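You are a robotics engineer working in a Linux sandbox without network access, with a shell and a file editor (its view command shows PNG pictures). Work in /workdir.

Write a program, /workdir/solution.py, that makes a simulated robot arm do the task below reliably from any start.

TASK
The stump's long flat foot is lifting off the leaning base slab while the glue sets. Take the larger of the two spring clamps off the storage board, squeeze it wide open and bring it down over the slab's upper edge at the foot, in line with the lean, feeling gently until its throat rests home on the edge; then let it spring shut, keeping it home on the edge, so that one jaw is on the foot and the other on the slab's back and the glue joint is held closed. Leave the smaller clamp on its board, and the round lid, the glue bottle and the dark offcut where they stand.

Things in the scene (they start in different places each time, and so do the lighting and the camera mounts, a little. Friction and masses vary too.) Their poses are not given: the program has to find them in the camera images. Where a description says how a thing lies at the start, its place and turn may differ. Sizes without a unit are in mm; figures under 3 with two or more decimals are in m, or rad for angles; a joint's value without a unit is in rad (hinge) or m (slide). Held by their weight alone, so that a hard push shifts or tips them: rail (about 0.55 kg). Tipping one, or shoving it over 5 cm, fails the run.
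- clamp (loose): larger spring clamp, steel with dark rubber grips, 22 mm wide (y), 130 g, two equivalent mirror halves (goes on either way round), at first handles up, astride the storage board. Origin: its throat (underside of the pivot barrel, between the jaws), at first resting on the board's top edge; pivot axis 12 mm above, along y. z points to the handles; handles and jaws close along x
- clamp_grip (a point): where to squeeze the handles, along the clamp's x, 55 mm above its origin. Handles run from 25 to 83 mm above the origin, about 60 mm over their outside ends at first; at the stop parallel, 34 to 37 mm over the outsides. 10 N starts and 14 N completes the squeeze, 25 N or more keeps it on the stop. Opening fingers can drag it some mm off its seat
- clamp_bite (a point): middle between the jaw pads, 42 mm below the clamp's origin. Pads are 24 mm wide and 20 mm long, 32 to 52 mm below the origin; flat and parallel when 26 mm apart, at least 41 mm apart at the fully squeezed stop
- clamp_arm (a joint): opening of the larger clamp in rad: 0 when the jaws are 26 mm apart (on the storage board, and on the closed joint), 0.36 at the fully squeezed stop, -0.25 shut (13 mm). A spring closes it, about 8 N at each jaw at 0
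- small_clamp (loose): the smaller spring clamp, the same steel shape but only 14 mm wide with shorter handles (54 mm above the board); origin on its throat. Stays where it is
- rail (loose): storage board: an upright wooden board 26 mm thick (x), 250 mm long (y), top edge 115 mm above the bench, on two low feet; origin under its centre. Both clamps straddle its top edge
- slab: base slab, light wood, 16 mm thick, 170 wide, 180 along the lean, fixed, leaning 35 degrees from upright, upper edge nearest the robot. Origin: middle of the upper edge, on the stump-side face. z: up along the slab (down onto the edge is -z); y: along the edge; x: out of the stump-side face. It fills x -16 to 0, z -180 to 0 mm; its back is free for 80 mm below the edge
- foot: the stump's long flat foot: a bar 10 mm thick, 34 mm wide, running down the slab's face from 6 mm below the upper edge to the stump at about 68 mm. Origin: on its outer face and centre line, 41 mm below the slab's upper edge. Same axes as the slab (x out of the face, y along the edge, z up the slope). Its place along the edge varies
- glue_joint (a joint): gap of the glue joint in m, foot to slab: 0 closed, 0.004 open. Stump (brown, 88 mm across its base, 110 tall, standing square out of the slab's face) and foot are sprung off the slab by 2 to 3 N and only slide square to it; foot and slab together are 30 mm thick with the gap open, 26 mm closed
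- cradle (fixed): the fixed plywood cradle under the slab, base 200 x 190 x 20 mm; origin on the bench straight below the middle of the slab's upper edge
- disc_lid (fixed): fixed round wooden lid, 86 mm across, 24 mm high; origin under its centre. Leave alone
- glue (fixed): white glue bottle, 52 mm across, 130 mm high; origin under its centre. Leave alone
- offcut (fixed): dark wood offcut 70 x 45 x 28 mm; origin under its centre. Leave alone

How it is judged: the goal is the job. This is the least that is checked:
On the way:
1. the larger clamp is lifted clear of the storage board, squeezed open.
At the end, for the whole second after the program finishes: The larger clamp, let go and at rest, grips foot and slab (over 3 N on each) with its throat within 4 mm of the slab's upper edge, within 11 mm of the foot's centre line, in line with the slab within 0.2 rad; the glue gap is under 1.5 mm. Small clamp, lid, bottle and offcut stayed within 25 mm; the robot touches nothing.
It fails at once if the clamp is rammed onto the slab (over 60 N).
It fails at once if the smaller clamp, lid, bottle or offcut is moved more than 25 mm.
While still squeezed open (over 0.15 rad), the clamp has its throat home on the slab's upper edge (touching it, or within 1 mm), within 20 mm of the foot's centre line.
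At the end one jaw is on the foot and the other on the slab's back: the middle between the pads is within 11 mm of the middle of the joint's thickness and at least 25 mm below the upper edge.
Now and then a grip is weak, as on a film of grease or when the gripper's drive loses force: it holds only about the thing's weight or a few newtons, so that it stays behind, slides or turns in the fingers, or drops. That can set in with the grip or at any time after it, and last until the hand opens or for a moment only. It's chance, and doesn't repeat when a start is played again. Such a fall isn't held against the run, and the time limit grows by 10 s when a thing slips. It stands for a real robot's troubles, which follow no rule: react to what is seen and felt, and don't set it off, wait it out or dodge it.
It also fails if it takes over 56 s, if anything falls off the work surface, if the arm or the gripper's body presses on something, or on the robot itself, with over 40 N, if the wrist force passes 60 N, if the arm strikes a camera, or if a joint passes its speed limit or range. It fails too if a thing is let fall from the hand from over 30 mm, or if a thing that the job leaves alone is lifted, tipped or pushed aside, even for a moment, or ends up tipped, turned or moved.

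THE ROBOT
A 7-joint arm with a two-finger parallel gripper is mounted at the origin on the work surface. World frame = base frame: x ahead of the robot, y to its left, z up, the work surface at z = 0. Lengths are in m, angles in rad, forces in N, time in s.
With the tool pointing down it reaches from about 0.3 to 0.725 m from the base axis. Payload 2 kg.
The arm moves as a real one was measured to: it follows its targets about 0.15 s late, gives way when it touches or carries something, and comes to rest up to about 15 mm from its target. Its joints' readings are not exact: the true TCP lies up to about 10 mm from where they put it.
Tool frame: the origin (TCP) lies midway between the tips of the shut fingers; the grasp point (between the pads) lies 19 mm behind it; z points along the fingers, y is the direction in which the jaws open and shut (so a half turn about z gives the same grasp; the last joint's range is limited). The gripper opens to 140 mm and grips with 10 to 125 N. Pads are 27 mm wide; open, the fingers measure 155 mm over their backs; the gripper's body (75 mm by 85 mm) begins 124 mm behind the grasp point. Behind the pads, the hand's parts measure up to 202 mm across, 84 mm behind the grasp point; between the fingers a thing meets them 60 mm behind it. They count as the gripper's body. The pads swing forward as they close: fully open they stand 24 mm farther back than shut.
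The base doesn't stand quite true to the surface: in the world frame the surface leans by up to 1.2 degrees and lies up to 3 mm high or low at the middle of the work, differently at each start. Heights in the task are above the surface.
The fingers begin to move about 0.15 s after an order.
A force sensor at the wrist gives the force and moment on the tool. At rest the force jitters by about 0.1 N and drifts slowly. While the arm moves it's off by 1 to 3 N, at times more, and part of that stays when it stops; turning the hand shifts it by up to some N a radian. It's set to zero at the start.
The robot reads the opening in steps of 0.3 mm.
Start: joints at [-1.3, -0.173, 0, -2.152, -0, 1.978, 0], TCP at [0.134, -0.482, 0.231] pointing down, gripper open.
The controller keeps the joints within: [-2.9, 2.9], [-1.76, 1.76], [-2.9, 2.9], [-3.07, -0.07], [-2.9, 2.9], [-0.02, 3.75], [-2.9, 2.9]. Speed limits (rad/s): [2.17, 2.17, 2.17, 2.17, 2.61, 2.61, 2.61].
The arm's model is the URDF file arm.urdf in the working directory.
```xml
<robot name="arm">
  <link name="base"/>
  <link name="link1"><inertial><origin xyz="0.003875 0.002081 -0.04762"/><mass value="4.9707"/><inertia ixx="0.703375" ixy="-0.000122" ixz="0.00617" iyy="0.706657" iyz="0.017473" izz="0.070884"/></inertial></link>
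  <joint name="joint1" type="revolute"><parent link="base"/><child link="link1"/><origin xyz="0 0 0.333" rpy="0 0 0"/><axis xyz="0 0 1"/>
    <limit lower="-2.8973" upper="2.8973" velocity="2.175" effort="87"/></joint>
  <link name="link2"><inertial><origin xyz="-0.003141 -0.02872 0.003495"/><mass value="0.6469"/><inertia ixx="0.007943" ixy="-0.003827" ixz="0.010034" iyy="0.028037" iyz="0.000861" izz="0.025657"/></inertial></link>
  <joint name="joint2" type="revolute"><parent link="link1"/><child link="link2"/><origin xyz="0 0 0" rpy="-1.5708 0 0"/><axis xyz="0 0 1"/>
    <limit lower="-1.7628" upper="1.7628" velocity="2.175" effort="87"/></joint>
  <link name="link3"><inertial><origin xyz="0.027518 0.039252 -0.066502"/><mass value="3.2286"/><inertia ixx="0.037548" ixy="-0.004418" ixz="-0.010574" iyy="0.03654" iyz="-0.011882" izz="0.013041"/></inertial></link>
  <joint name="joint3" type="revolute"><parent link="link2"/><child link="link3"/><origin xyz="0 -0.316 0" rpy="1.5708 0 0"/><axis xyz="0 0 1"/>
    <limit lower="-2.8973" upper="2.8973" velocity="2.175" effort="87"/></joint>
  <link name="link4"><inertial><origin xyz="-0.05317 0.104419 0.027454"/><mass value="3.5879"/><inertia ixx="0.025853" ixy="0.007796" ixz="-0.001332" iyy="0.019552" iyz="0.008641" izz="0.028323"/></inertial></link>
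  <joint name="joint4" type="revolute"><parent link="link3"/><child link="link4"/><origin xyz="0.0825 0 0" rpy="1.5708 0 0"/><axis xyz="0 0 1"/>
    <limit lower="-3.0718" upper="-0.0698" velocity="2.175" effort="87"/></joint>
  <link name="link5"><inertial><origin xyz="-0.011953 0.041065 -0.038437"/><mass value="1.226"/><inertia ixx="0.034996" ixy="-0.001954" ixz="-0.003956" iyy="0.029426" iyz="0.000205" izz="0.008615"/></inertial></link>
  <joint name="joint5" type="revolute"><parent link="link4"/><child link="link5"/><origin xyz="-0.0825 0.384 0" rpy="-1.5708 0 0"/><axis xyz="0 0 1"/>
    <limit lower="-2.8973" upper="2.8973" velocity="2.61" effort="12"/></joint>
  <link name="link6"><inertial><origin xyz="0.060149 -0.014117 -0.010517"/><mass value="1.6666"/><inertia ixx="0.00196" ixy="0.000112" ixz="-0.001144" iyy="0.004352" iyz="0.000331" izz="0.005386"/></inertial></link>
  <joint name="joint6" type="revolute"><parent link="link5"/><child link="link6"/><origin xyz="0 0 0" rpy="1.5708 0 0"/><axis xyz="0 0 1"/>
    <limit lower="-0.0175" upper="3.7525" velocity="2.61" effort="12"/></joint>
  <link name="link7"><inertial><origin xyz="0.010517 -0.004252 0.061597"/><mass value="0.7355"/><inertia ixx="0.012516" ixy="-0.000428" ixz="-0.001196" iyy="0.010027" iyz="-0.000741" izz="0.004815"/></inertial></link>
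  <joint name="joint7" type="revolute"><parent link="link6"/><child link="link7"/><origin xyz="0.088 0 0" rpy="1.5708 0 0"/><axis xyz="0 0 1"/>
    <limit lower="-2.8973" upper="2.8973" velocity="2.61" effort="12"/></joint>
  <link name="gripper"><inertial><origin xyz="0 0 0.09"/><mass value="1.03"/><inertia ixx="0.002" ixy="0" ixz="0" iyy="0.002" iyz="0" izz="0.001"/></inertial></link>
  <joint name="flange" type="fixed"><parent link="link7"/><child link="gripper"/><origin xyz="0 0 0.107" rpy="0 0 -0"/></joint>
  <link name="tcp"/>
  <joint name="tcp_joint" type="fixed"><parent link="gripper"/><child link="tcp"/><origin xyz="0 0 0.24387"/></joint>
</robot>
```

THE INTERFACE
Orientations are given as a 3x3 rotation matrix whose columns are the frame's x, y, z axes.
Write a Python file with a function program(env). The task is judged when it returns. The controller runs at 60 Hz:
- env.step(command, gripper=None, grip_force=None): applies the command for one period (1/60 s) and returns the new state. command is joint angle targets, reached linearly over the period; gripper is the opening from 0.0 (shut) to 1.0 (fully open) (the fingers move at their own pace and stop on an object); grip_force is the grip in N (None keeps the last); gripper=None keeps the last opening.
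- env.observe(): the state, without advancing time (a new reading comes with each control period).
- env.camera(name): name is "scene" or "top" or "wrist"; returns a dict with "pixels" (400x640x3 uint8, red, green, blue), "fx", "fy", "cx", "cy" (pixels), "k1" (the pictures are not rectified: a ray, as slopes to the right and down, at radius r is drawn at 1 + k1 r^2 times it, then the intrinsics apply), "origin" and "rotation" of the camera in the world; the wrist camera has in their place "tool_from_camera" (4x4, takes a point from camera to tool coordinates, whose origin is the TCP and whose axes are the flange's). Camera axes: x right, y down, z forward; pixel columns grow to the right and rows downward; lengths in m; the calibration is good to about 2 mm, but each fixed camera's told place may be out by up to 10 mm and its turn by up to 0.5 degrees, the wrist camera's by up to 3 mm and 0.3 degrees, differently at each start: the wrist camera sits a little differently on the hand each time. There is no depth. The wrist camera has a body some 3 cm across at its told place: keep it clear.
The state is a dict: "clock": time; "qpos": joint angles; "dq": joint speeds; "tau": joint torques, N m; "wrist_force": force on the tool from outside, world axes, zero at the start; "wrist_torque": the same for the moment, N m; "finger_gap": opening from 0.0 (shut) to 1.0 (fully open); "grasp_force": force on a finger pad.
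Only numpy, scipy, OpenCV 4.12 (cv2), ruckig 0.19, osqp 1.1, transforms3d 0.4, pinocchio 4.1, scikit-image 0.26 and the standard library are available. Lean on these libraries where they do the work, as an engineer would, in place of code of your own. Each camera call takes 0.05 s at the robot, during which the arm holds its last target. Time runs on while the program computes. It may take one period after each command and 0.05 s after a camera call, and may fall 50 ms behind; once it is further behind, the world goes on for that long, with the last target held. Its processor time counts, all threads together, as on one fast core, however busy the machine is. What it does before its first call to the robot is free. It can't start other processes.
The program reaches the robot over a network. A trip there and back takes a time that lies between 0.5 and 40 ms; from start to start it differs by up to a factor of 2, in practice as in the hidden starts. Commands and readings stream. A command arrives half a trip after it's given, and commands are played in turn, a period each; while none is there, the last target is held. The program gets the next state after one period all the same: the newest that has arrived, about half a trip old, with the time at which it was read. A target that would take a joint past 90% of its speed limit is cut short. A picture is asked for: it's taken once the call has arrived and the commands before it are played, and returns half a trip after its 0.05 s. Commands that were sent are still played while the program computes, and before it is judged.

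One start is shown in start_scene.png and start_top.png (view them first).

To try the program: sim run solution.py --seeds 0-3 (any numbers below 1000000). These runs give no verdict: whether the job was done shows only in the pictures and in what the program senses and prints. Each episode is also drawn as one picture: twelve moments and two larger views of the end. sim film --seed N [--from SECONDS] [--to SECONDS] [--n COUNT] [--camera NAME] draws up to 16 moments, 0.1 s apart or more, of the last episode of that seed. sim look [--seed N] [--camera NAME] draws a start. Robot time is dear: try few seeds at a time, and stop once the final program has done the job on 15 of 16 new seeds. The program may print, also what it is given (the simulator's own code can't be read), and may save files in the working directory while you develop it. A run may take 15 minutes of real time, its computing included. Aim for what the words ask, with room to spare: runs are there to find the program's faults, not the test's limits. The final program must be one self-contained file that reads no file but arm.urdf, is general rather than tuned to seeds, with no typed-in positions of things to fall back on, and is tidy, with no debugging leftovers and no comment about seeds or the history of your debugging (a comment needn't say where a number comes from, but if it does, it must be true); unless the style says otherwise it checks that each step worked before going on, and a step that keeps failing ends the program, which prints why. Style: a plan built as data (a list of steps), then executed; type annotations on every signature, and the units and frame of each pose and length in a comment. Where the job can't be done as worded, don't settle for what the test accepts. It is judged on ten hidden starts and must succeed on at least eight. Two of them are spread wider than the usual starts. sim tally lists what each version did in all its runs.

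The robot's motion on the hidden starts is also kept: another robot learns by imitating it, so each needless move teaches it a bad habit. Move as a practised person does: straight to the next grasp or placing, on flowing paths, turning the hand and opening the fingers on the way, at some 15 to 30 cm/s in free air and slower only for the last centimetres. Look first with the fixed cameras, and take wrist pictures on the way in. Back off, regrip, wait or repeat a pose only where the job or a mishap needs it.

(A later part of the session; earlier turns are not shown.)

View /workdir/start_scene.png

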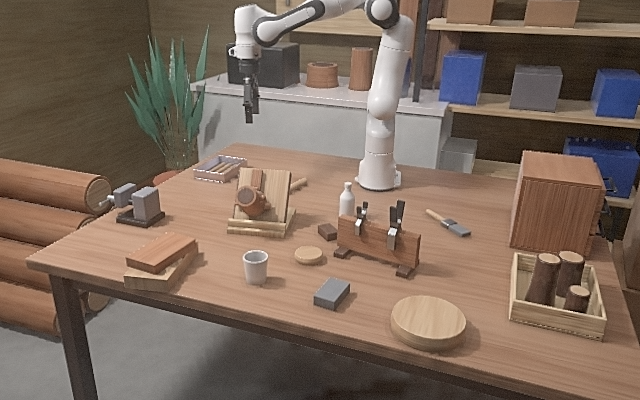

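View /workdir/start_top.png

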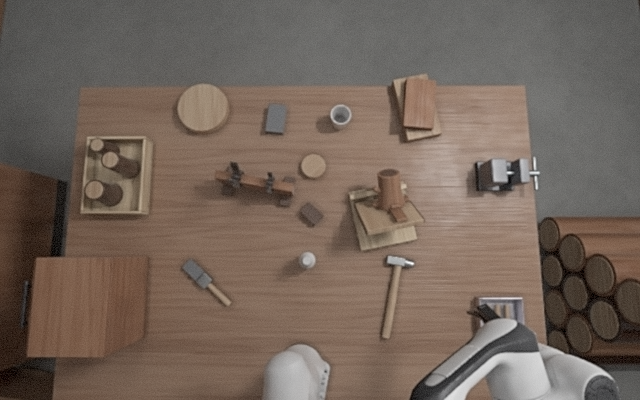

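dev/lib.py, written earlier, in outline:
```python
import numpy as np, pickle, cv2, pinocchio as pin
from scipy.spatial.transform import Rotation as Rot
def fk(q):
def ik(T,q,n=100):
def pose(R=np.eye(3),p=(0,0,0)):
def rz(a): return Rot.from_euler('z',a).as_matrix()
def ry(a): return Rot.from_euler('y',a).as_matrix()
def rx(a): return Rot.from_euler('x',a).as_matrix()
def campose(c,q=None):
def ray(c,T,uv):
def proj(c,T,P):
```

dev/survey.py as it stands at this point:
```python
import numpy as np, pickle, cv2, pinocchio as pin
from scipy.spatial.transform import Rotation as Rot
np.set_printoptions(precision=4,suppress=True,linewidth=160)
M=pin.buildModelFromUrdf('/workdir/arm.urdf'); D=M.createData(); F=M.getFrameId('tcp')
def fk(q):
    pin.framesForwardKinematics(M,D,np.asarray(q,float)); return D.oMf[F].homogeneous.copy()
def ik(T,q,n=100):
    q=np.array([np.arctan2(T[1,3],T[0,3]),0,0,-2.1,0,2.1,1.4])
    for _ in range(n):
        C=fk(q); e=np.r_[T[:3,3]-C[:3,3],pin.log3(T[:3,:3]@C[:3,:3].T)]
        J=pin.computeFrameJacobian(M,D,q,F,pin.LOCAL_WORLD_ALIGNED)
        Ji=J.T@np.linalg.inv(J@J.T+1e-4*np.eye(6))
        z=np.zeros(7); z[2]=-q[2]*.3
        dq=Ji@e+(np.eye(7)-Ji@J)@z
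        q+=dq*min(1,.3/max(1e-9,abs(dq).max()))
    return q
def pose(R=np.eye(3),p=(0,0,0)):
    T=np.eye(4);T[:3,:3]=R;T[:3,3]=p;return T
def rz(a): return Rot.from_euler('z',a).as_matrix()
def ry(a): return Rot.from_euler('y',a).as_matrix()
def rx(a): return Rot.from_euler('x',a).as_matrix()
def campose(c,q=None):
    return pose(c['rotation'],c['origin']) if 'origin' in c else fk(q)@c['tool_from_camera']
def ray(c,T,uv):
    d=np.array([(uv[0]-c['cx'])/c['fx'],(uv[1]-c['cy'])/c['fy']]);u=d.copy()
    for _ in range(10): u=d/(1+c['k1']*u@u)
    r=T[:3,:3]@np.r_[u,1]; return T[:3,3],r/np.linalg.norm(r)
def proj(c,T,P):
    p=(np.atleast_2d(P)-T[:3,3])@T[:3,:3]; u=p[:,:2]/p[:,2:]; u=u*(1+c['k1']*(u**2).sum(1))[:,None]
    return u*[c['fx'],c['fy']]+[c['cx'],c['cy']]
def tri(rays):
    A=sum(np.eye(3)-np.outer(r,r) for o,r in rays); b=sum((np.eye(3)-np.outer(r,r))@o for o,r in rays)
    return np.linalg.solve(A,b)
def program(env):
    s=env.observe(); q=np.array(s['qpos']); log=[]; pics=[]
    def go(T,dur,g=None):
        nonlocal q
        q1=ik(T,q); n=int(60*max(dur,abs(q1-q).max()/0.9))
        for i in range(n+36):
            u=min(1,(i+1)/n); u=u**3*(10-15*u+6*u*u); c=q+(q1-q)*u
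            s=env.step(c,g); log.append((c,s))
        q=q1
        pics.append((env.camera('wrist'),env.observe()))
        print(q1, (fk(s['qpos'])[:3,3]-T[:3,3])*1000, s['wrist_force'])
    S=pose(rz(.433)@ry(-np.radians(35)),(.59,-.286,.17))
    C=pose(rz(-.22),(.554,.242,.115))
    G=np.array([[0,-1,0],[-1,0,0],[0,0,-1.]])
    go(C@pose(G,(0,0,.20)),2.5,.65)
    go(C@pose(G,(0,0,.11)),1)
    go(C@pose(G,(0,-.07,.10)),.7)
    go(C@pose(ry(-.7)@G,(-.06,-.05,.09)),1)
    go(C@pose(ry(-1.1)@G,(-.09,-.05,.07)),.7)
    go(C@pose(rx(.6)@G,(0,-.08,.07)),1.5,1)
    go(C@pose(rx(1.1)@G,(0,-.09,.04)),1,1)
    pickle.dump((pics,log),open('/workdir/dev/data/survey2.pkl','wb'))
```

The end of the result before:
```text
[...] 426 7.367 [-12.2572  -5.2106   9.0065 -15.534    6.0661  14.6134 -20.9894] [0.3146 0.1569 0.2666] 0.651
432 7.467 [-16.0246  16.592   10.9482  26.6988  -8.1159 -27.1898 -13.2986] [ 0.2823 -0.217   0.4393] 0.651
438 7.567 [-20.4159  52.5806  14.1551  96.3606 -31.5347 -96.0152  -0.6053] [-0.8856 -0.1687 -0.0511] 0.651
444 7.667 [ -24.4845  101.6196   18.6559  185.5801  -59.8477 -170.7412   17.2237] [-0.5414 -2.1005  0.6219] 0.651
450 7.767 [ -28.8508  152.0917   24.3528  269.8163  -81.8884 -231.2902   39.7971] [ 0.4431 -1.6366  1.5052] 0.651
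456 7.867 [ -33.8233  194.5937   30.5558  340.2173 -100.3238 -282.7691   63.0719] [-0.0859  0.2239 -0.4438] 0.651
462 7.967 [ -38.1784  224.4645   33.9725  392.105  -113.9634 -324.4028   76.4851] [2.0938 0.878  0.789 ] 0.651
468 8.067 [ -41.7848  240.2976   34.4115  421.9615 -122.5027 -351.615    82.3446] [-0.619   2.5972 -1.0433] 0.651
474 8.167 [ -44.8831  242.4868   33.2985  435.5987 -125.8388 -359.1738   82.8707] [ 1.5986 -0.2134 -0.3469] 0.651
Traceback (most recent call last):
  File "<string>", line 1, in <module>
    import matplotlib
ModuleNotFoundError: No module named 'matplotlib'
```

```bash
cd /workdir; sed -i '/ry(-1.1)/d; s/go(C@pose(ry(-.7)@G,(-.06,-.05,.09)),1)/go(C@pose(ry(.5)@G,(.05,-.05,.10)),1)/' dev/survey.py; sim run dev/survey.py --seeds 1; cd dev; python3 -c "
from lib import *
p,l=pickle.load(open('data/survey2.pkl','rb'))
im=[cv2.resize(a['pixels'][40:290,170:470],None,fx=2.2,fy=2.2,interpolation=cv2.INTER_CUBIC) for a,b in p]
cv2.imwrite('z.png',np.vstack([np.hstack(im[r*3:r*3+3]) for r in range(2)])[...,::-1])
p,l=pickle.load(open('data/survey1.pkl','rb'))
for i in range(0,330,10):
    c,s=l[i]; print(i,(c-s['qpos'])*1000,s['tau']-pin.computeGeneralizedGravity(M,D,s['qpos']))
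"
```

View /workdir/dev/z.png

```text
seed 1: ran (14.66 s)
  peaks (forces smoothed over 0.04 s; joint_speed as a share of its limit): {'wrist_N': 12.1, 'joint_speed': 1.0}
  printed:
    [ 0.4118  0.1375 -0.     -1.5655 -0.      1.703   2.2026] [ 1.5124  0.2668 -3.9026] [-0.7785  0.2673  0.0208]
    [ 0.4118  0.1475 -0.     -1.7821 -0.      1.9296  2.2026] [-2.8632 -1.4695 -3.7776] [-0.6029  0.3463 -0.2934]
    [ 0.3119  0.035  -0.     -1.9527 -0.      1.9877  2.1027] [-3.4063 -1.1306 -2.5881] [-0.3728  0.1413 -0.0404]
    [ 0.1615  1.1283  0.0683 -0.2289  0.175   0.9059  2.0754] [-7.1679 -7.8885 -7.2506] [-0.2708 -0.1617 -0.2896]
    [ 0.015  -0.0748 -0.     -2.2987  0.7618  2.2217  1.329 ] [-5.8979 -1.2765 -3.2526] [-0.2651 -0.284  -0.6757]
    [-0.2548  0.1679 -0.     -2.3261  1.2475  1.9209  0.6969] [ -2.5471  -4.4219 -11.4229] [-0.5145 -0.233  -0.8995]
seed 1 drawn, picture: /workdir/pics/film_18_1.png
1 run
0 [ 0.0047  0.0011  0.0007 -0.001   0.0081  0.0008 -0.0012] [ 0.4799 -0.6393  0.5995  0.6082 -0.0025  0.06    0.0132]
10 [ 5.9408 -0.1512 -0.001   2.1426  9.7222 -0.4133  0.1256] [ 0.6806 -0.1231  0.8035  0.2428  0.1647  0.0199 -0.0253]
20 [30.8582  1.2463  0.002  12.3384 53.3364 -2.3691  0.7227] [ 2.8951 -0.8193  2.9086  1.3282  1.1519  0.2711  0.0502]
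30 [ 57.2105   6.2266  -2.1019  29.3939 100.3892  -6.1938   1.8846] [ 2.8304 -1.4813  2.763   2.5005  0.9851  0.4576  0.119 ]
40 [ 75.2423  13.0049  -7.9829  40.2396 134.962  -11.3987   3.4739] [ 1.6805 -0.5468  1.9161  1.9769  0.9804  0.2102  0.4563]
50 [ 80.5703  18.7636 -12.343   45.8429 148.3891 -17.0366   5.1913] [1.1058 0.014  1.1946 1.6544 0.8661 0.0051 0.4742]
60 [ 70.7461  19.512  -14.3915  44.5675 136.6311 -22.0372   6.5741] [ 0.2698 -0.0211  0.4     1.6019  0.8001 -0.0578  0.5362]
70 [ 49.2608  17.4111 -14.8212  37.5605 103.4472 -25.5069   7.6088] [-0.1895  0.2121 -0.3857  1.5133  0.7583 -0.3128  0.4678]
80 [ 24.9851  14.7922 -14.8183  28.7162  60.4534 -27.0955   8.0957] [-0.5457  0.3663 -0.9549  1.3927  0.8044 -0.4185  0.3183]
90 [ 10.0567  12.3924 -14.8206  22.4466  27.2072 -27.3306   8.1663] [ 0.0593  0.1987 -0.972   1.5818  0.8096 -0.532   0.0377]
100 [  9.2005  10.9768 -13.5707  21.5223  18.0727 -27.3288   8.165 ] [ 0.9965 -0.0047 -0.0267  1.8593  1.0022 -0.6621  0.1765]
110 [  9.2007  10.4327 -12.4787  21.5225  16.5757 -27.3293   8.165 ] [ 0.9632 -0.0431  0.055   1.8579  0.9919 -0.646   0.0642]
120 [  9.2009  10.436  -12.4778  21.5141  16.2769 -27.3286   8.1633] [ 0.8897 -0.1804  0.0395  1.9832  0.9634 -0.6608  0.1389]
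130 [  9.8635  10.9351 -12.4793  21.0273  16.5703 -26.1794   8.0012] [ 0.9522 -0.0969  0.0157  1.8263  0.9954 -0.8098  0.1165]
140 [ 22.4007  20.0977 -12.4821  11.6684  22.4742  -3.9201   4.8365] [ 1.8872  0.7557  0.6273  1.1176  0.945  -0.6333  0.1432]
150 [ 44.7667  32.8858 -12.4776 -11.4505  32.9356  51.0592  -2.9785] [ 2.3122  2.1426  1.2781 -0.7875  0.9651  0.5742 -0.1656]
160 [ 54.5466  30.333  -12.4781 -32.505   39.4943  90.7087 -12.8347] [ 1.8625  1.0915  1.1231 -0.8721  0.9708  0.7987 -0.2473]
170 [ 43.016   13.3294 -12.4791 -31.976   37.9354  77.8324 -20.6469] [ 0.7062 -1.5757  0.0621  0.6116  1.0244  0.7918 -0.574 ]
180 [ 23.2469  -5.9024 -12.4805 -21.8906  30.7251  45.2806 -22.4069] [ 0.0425 -2.4774 -0.7074  1.1845  0.9522  0.954  -0.3913]
190 [ 13.6623 -13.1111 -12.4783 -14.7667  25.5346  25.7191 -21.1546] [ 0.5196 -1.6935 -0.6432  0.6104  0.865   0.9586 -0.5506]
200 [ 13.6553 -13.1111 -10.9271 -14.7387  24.1995  23.8603 -20.1423] [ 1.0928 -1.507   0.0554  0.4609  0.9712  0.7374 -0.4355]
210 [ 13.6549 -13.1114 -10.5904 -14.7378  23.8443  23.8605 -19.9174] [ 1.0153 -1.4845 -0.0226  0.5037  0.9555  0.7866 -0.422 ]
220 [ 13.6554 -13.1144 -10.5921 -14.7396  23.7994  23.8613 -19.9137] [ 1.0468 -1.3824  0.0138  0.4871  0.8628  0.7071 -0.469 ]
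230 [ 14.3641  -7.4347 -10.594  -10.5858  24.543   25.4117 -20.6014] [ 1.0852 -1.3812 -0.0729  0.5228  0.8905  0.8664 -0.4357]
240 [ 18.5095  26.3094 -10.5928  14.246   28.1875  32.9425 -24.186 ] [ 1.4418  0.8446  0.2461  0.2717  0.8958  0.7608 -0.4018]
250 [ 21.8398  73.8453 -10.5907  56.8417  30.3697  31.7529 -26.386 ] [ 1.5536  2.2482  0.5655  1.693   0.9594  0.7414 -0.5738]
260 [ 20.2245  87.936  -10.5931  75.7336  29.8603  22.9795 -25.7477] [ 1.2492  1.1222  0.3882  1.757   0.9899  0.789  -0.6006]
270 [ 16.4707  58.9167 -10.5929  56.882   26.8759  14.309  -22.3873] [ 1.2175 -1.331   0.2765  2.0998  0.8395  0.8442 -0.4761]
280 [ 12.9492  16.4313 -10.5924  23.9591  23.2843   8.9527 -18.2944] [ 1.216  -2.8332  0.2463  2.3888  0.8278  0.7258 -0.5134]
290 [ 12.2584   0.5434 -10.5909   7.6655  22.4872   8.8425 -17.6589] [ 1.288  -1.4194  0.2609  1.9647  0.9494  0.5835 -0.3535]
300 [ 12.2475   0.5434 -10.5911   4.8117  22.4927   8.8402 -17.6573] [ 1.3898 -1.0545  0.2477  1.6762  0.9613  0.3779 -0.4485]
310 [ 12.2443   0.5403 -10.5905   4.7886  22.4895   8.8436 -17.6569] [ 1.4431 -0.9965  0.2368  1.7155  0.8763  0.4044 -0.5044]
320 [ 12.5584   0.9435 -10.5927   5.7858  21.6417   8.1272 -16.8355] [ 1.4316 -0.9539  0.2292  1.7476  0.8169  0.5559 -0.3928]
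```

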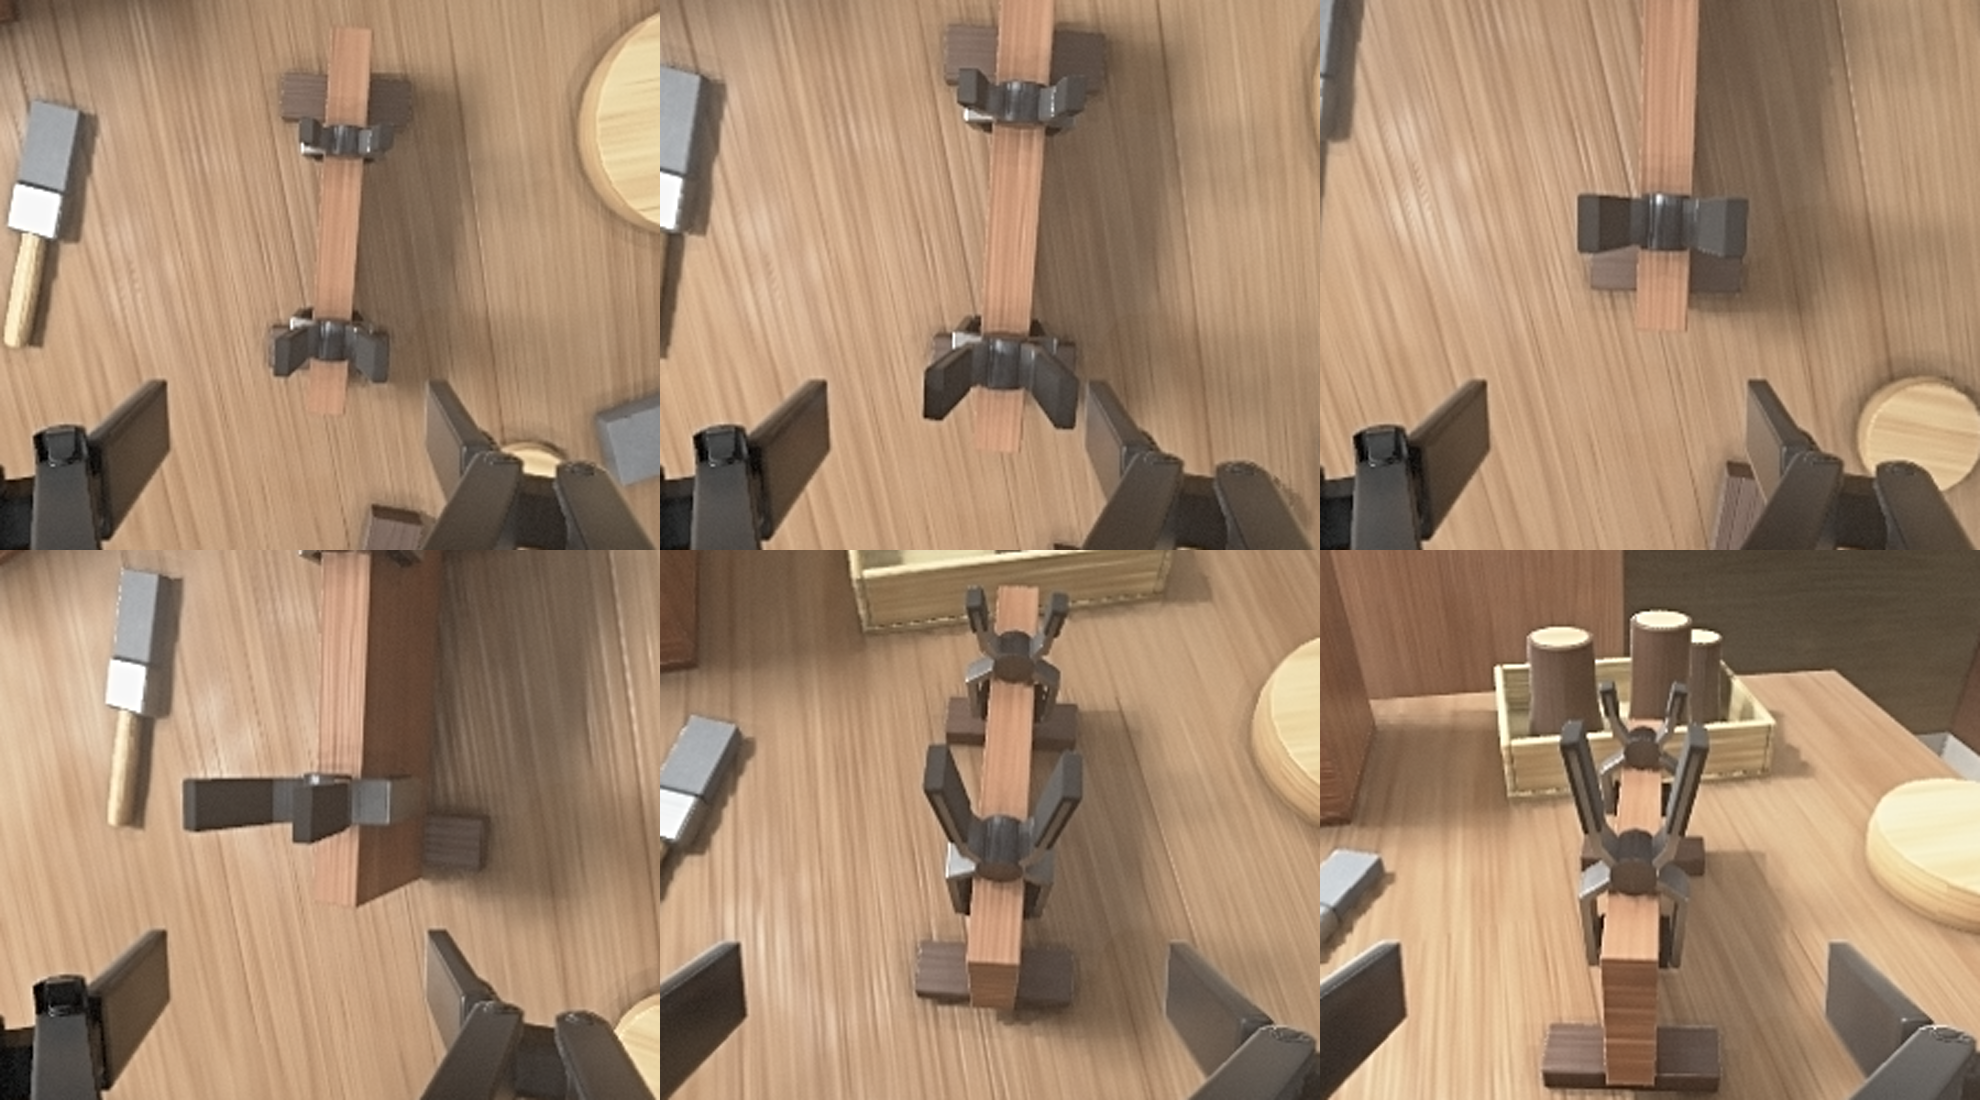

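```bash
cd /workdir/dev; cat > ident.py <<'E'
from lib import *
from scipy.optimize import least_squares
L=pickle.load(open('data/survey1.pkl','rb'))[1][:480]+pickle.load(open('data/survey2.pkl','rb'))[1]
c=np.array([a for a,b in L]);q=np.array([b['qpos'] for a,b in L]);dq=np.array([b['dq'] for a,b in L]);tau=np.array([b['tau'] for a,b in L])
g=np.array([pin.computeGeneralizedGravity(M,D,x).copy() for x in q])
J=np.array([pin.computeFrameJacobian(M,D,x,M.getFrameId('gripper'),pin.LOCAL_WORLD_ALIGNED).copy() for x in q])
run=(np.arange(len(q))>=480)*1.
for lag in (0,1,1.5,2,2.5,3,4):
    idx=np.arange(len(c)); cl=np.array([np.interp(idx-lag,idx,c[:,j]) for j in range(7)]).T
    e=cl-q
    cols=[]
    for v in (e,-dq):
        for j in range(7): a=np.zeros_like(e);a[:,j]=v[:,j];cols.append(a)
        for sl in (slice(0,3),slice(3,6)): cols.append(np.einsum('nki,nkj,nj->ni',J[:,sl],J[:,sl],v))
    for j in range(7):
        a=np.zeros_like(e);a[:,j]=1;cols.append(a)
    cols.append(g)
    A=np.stack([a.ravel() for a in cols],1); y=(tau-g).ravel()
    w=np.repeat((abs(dq).max(1)<.9)&(abs(idx-480)>6),7)
    x=np.linalg.lstsq(A[w],y[w],rcond=None)[0]
    print(lag,np.std((A@x-y)[w].reshape(-1,7),0),'\n',x[:9],'\n',x[9:18],'\n',x[18:])
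E
python3 ident.py
```

```text
0 [0.4925 1.1459 0.4766 0.9344 0.3244 0.4642 0.3188] 
 [ 50.3751  33.0413  60.3374   9.7311  21.5138  19.1919  12.1356 251.4857   2.535 ] 
 [10.774   3.3881 -6.5549  3.5055  4.9002  3.4496  2.1704 22.3319 -1.4543] 
 [ 0.0386 -0.2982  0.1786  0.6456  0.2238  0.1017  0.009   0.009 ]
1 [0.4712 1.1239 0.4796 0.9144 0.2861 0.4168 0.3055] 
 [ 55.2596  36.9998  62.4114  10.7511  25.9901  22.0577  14.0013 286.2023   2.5993] 
 [10.9286  4.2323 -5.357   3.7181  5.3856  3.7948  2.3482 22.1496 -1.5045] 
 [ 0.0245 -0.1404  0.1783  0.5435  0.1802  0.1019  0.0086  0.0113]
1.5 [0.465  1.1132 0.4815 0.9052 0.2649 0.3925 0.299 ] 
 [ 57.2954  39.0947  63.3961  11.2589  28.3412  23.4553  14.9365 305.1994   2.6147] 
 [10.8735  4.6555 -4.7983  3.8085  5.5847  3.914   2.4112 21.8482 -1.5267] 
 [ 0.0186 -0.0489  0.1779  0.4838  0.1574  0.1013  0.0082  0.0127]
2 [0.4632 1.1034 0.485  0.8966 0.2417 0.3674 0.2927] 
 [ 59.1866  41.3145  64.3876  11.7719  30.8219  24.8499  15.904  325.9653   2.6213] 
 [10.7616  5.095  -4.2993  3.8895  5.7669  4.0041  2.4638 21.455  -1.5519] 
 [0.0136 0.0565 0.1779 0.4149 0.1336 0.1    0.0077 0.0144]
2.5 [0.4651 1.0938 0.4882 0.8892 0.2188 0.3435 0.2868] 
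 [ 60.5547  43.5439  65.252   12.257   33.1509  26.1252  16.794  347.2713   2.6237] 
 [10.5306  5.5113 -3.8496  3.9504  5.8732  4.0369  2.4833 20.8077 -1.5674] 
 [0.0099 0.1693 0.1775 0.3406 0.1111 0.098  0.0068 0.0162]
3 [0.4732 1.0857 0.4934 0.8833 0.1955 0.32   0.2813] 
 [ 61.6493  45.8646  66.0687  12.7253  35.4417  27.3333  17.6665 370.159    2.6283] 
 [10.2336  5.9331 -3.5097  3.9937  5.9352  4.0291  2.4845 20.0009 -1.5834] 
 [0.0078 0.298  0.1776 0.256  0.0889 0.0949 0.0058 0.0184]
4 [0.5018 1.0725 0.5048 0.8774 0.1574 0.2807 0.2719] 
 [ 62.3571  50.4272  67.1686  13.5232  39.0755  29.2754  19.0762 417.154    2.6715] 
 [ 9.3582  6.6825 -3.1285  4.0023  5.7931  3.8414  2.3858 17.5137 -1.5844] 
 [0.0088 0.5869 0.1776 0.065  0.0527 0.0855 0.0029 0.0236]
```

```bash
cd /workdir/dev; cat > ident.py <<'E'
from lib import *
from scipy.signal import savgol_filter
L=pickle.load(open('data/survey1.pkl','rb'))[1][:480]+pickle.load(open('data/survey2.pkl','rb'))[1]
c=np.array([a for a,b in L]);q=np.array([b['qpos'] for a,b in L]);dq=np.array([b['dq'] for a,b in L]);tau=np.array([b['tau'] for a,b in L])
ddq=savgol_filter(dq,7,2,deriv=1,delta=1/60,axis=0)
g=np.array([pin.computeGeneralizedGravity(M,D,x).copy() for x in q])
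dyn=np.array([pin.rnea(M,D,x,v,a).copy() for x,v,a in zip(q,dq,ddq)])-g
for fr in ('gripper','tcp'):
  J=np.array([pin.computeFrameJacobian(M,D,x,M.getFrameId(fr),pin.LOCAL_WORLD_ALIGNED).copy() for x in q])
  for lag in (2,3,4,5,6):
    idx=np.arange(len(c)); cl=np.array([np.interp(idx-lag,idx,c[:,j]) for j in range(7)]).T
    e=cl-q
    cols=[]
    def per(v):
        for j in range(7): a=np.zeros_like(e);a[:,j]=v[:,j];cols.append(a)
    for v in (e,-dq):
        per(v)
        for sl in (slice(0,3),slice(3,6)): cols.append(np.einsum('nki,nkj,nj->ni',J[:,sl],J[:,sl],v))
    per(e*0+1); per(g*np.array([0,1,1,1,1,1,0]))
    A=np.stack([a.ravel() for a in cols],1); y=(tau-g).ravel()
    w=np.repeat((abs(dq).max(1)<.5)&(abs(idx-480)>10),7)
    x=np.linalg.lstsq(A[w],y[w],rcond=None)[0]
    print(fr,lag,np.std((A@x-y)[w].reshape(-1,7),0),'\n',x[:9],'\n',x[9:18],'\n',x[18:])
print('friction')
for j in range(7):
    m=(abs(dq[:,j])>.02)&(abs(dq).max(1)<.9)&(abs(idx-480)>10)
    A=np.c_[np.sign(dq[:,j]),dq[:,j],ddq[:,j],np.ones(len(q)),g[:,j]][m]; y=(tau-g-dyn)[m,j]
    x=np.linalg.lstsq(A,y,rcond=None)[0]; print(j,m.sum(),x,np.std(A@x-y))
print('e model')
for j in range(7):
    m=(abs(dq[:,j])>.02)&(abs(dq).max(1)<.9)&(abs(idx-480)>10)
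    A=np.c_[np.sign(dq[:,j]),dq[:,j],ddq[:,j],np.ones(len(q))][m]; y=(c-q)[m,j]
    x=np.linalg.lstsq(A,y,rcond=None)[0]; print(j,m.sum(),x,np.std(A@x-y))
E
python3 ident.py
```

```text
gripper 2 [0.3871 0.4543 0.3002 0.4334 0.1554 0.2004 0.1255] 
 [ 42.2302  25.7069  47.2873  20.535   23.1882  20.1399   9.9508 481.9519  13.9345] 
 [ 6.6942  4.263  -1.1553  4.8593  3.7293  2.1301  1.5731 38.1789  1.4991] 
 [ 0.0919 -0.0294  0.1684  2.2418 -0.0946 -0.0554 -0.0654  0.      0.0016 -0.1465 -0.0793  0.2602  0.0391  0.    ]
gripper 3 [0.3307 0.3383 0.2689 0.3215 0.1067 0.1377 0.1096] 
 [ 44.5274  26.0384  46.9002  22.7312  26.5639  21.804    9.9954 578.9604  15.17  ] 
 [ 6.3331  4.9025  0.8275  5.2992  3.6367  2.1472  1.4471 39.8694  1.7032] 
 [ 0.0776  0.1561  0.1499  1.7409 -0.044   0.0069 -0.0725  0.      0.0013 -0.1413 -0.0645  0.1351  0.0004  0.    ]
gripper 4 [0.2775 0.2235 0.2398 0.1938 0.0692 0.0882 0.1008] 
 [ 46.5233  26.0092  46.1033  24.6862  28.8327  23.0356   9.6761 685.3022  16.4384] 
 [ 5.7507  5.6317  2.3429  5.5745  3.2366  1.9987  1.2464 39.5168  1.9066] 
 [ 0.0652  0.381   0.1326  1.1749  0.0035  0.0684 -0.0798  0.      0.0014 -0.1346 -0.0474  0.0268 -0.0388  0.    ]
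gripper 5 [0.2531 0.1813 0.2311 0.0987 0.0754 0.0819 0.0996] 
 [ 48.3476  25.8872  44.789   26.184   29.5119  23.7436   9.0901 787.1478  17.6339] 
 [ 4.9473  6.4394  2.9842  5.6041  2.5503  1.6937  1.0018 35.8421  2.0745] 
 [ 0.0567  0.6555  0.1213  0.5906  0.0418  0.123  -0.0869  0.      0.003  -0.128  -0.0294 -0.0488 -0.0745  0.    ]
gripper 6 [0.2918 0.2851 0.2675 0.1925 0.114  0.1174 0.1037] 
 [ 50.0947  26.1089  42.9556  27.0618  28.6407  23.8885   8.4552 862.3613  18.5737] 
 [ 3.9374  7.235   2.3835  5.3295  1.6984  1.2611  0.7513 27.9691  2.1565] 
 [ 0.0544  0.9832  0.1215  0.0622  0.0664  0.1629 -0.093   0.      0.0072 -0.1233 -0.0122 -0.0826 -0.1007  0.    ]
tcp 2 [0.6189 0.719  0.5812 0.6678 0.2422 0.2395 0.1947] 
 [ 84.0387  42.1519  39.648   23.7695  22.7554  17.9146  18.1799 281.5658   1.4534] 
 [ 11.7013   4.0453 -10.9966   4.8883   5.3919   2.5744   2.3828  24.1381  -0.9795] 
 [-0.318   1.2487  0.0393  3.6417 -0.0635  0.1459 -0.0408  0.      0.0398 -0.1337 -0.1451  0.0673 -0.0694  0.    ]
tcp 3 [0.6544 0.6944 0.6086 0.6486 0.2241 0.2207 0.1722] 
 [ 90.2302  46.1249  39.7353  26.9876  23.9177  18.7436  20.2581 310.5961   1.0494] 
 [ 11.1312   4.5013 -10.9986   5.4196   5.1975   2.5256   2.4305  22.9627  -1.0082] 
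 [-0.3558  1.6002  0.0341  3.2812 -0.0086  0.21   -0.0431  0.      0.0469 -0.1382 -0.1341 -0.0346 -0.1032  0.    ]
tcp 4 [0.7107 0.6898 0.6449 0.6418 0.2174 0.2181 0.1527] 
 [ 94.3149  50.1448  39.8067  30.0926  23.7012  19.105   21.9116 331.7267   0.8105] 
 [ 10.0248   4.9065 -11.6322   5.7758   4.7552   2.3173   2.3427  20.3191  -1.0242] 
 [-0.375   1.9698  0.0405  2.8345  0.0353  0.2582 -0.0459 -0.      0.055  -0.1452 -0.1185 -0.0981 -0.1276  0.    ]
tcp 5 [0.7814 0.7092 0.6863 0.6524 0.2208 0.2263 0.1394] 
 [ 95.7398  53.9142  39.8151  32.675   22.2196  19.0432  22.8622 340.4824   0.9016] 
 [  8.4381   5.1946 -12.879    5.8548   4.1416   1.9767   2.1077  16.1989  -1.0118] 
 [-0.37    2.3356  0.0608  2.325   0.064   0.2841 -0.0493 -0.      0.0638 -0.1552 -0.0989 -0.1167 -0.1392  0.    ]
tcp 6 [0.8547 0.7512 0.7262 0.6814 0.2299 0.239  0.1349] 
 [ 94.559   57.0203  39.693   34.3397  20.0272  18.6636  22.9771 335.0085   1.4053] 
 [  6.5267   5.2817 -14.5693   5.5943   3.4688   1.546    1.7471  11.024   -0.9671] 
 [-0.3409  2.673   0.0937  1.7998  0.0771  0.2856 -0.0535 -0.      0.0728 -0.1677 -0.0769 -0.097  -0.1369  0.    ]
friction
0 358 [ 1.2156 -1.3269  0.2382  0.0657  0.    ] 0.27272791967910825
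1 410 [ 1.3297 -0.4175  0.3389 -0.8968  0.0143] 0.22613513952437067
2 128 [ 1.0339 -2.1241  0.3525 -0.0093  0.1224] 0.3235238724020843
3 471 [ 0.8189  0.2237  0.1128 -0.0685  0.0453] 0.20373456806962914
4 311 [ 0.812  -0.2174  0.0465  0.0007  0.2157] 0.09274906779824842
5 350 [ 0.9039 -0.0681  0.0404 -0.0947  0.094 ] 0.17210804679817612
6 217 [ 0.5141 -0.018   0.0393  0.018   0.1163] 0.06201083076036737
e model
0 358 [0.0134 0.1388 0.0118 0.0003] 0.005274042597228941
1 410 [ 0.0199  0.2084  0.026  -0.0145] 0.02151701081269037
2 128 [ 0.0167 -0.2541  0.0107 -0.0082] 0.009759542745035725
3 471 [ 0.0041  0.3533  0.0161 -0.0052] 0.041695617868614705
4 311 [ 0.0254  0.1609  0.0133 -0.0025] 0.005200021315912401
5 350 [ 0.0291  0.1968  0.0144 -0.0064] 0.01345936016039745
6 217 [0.0227 0.1699 0.0134 0.0001] 0.011388496335539181
```

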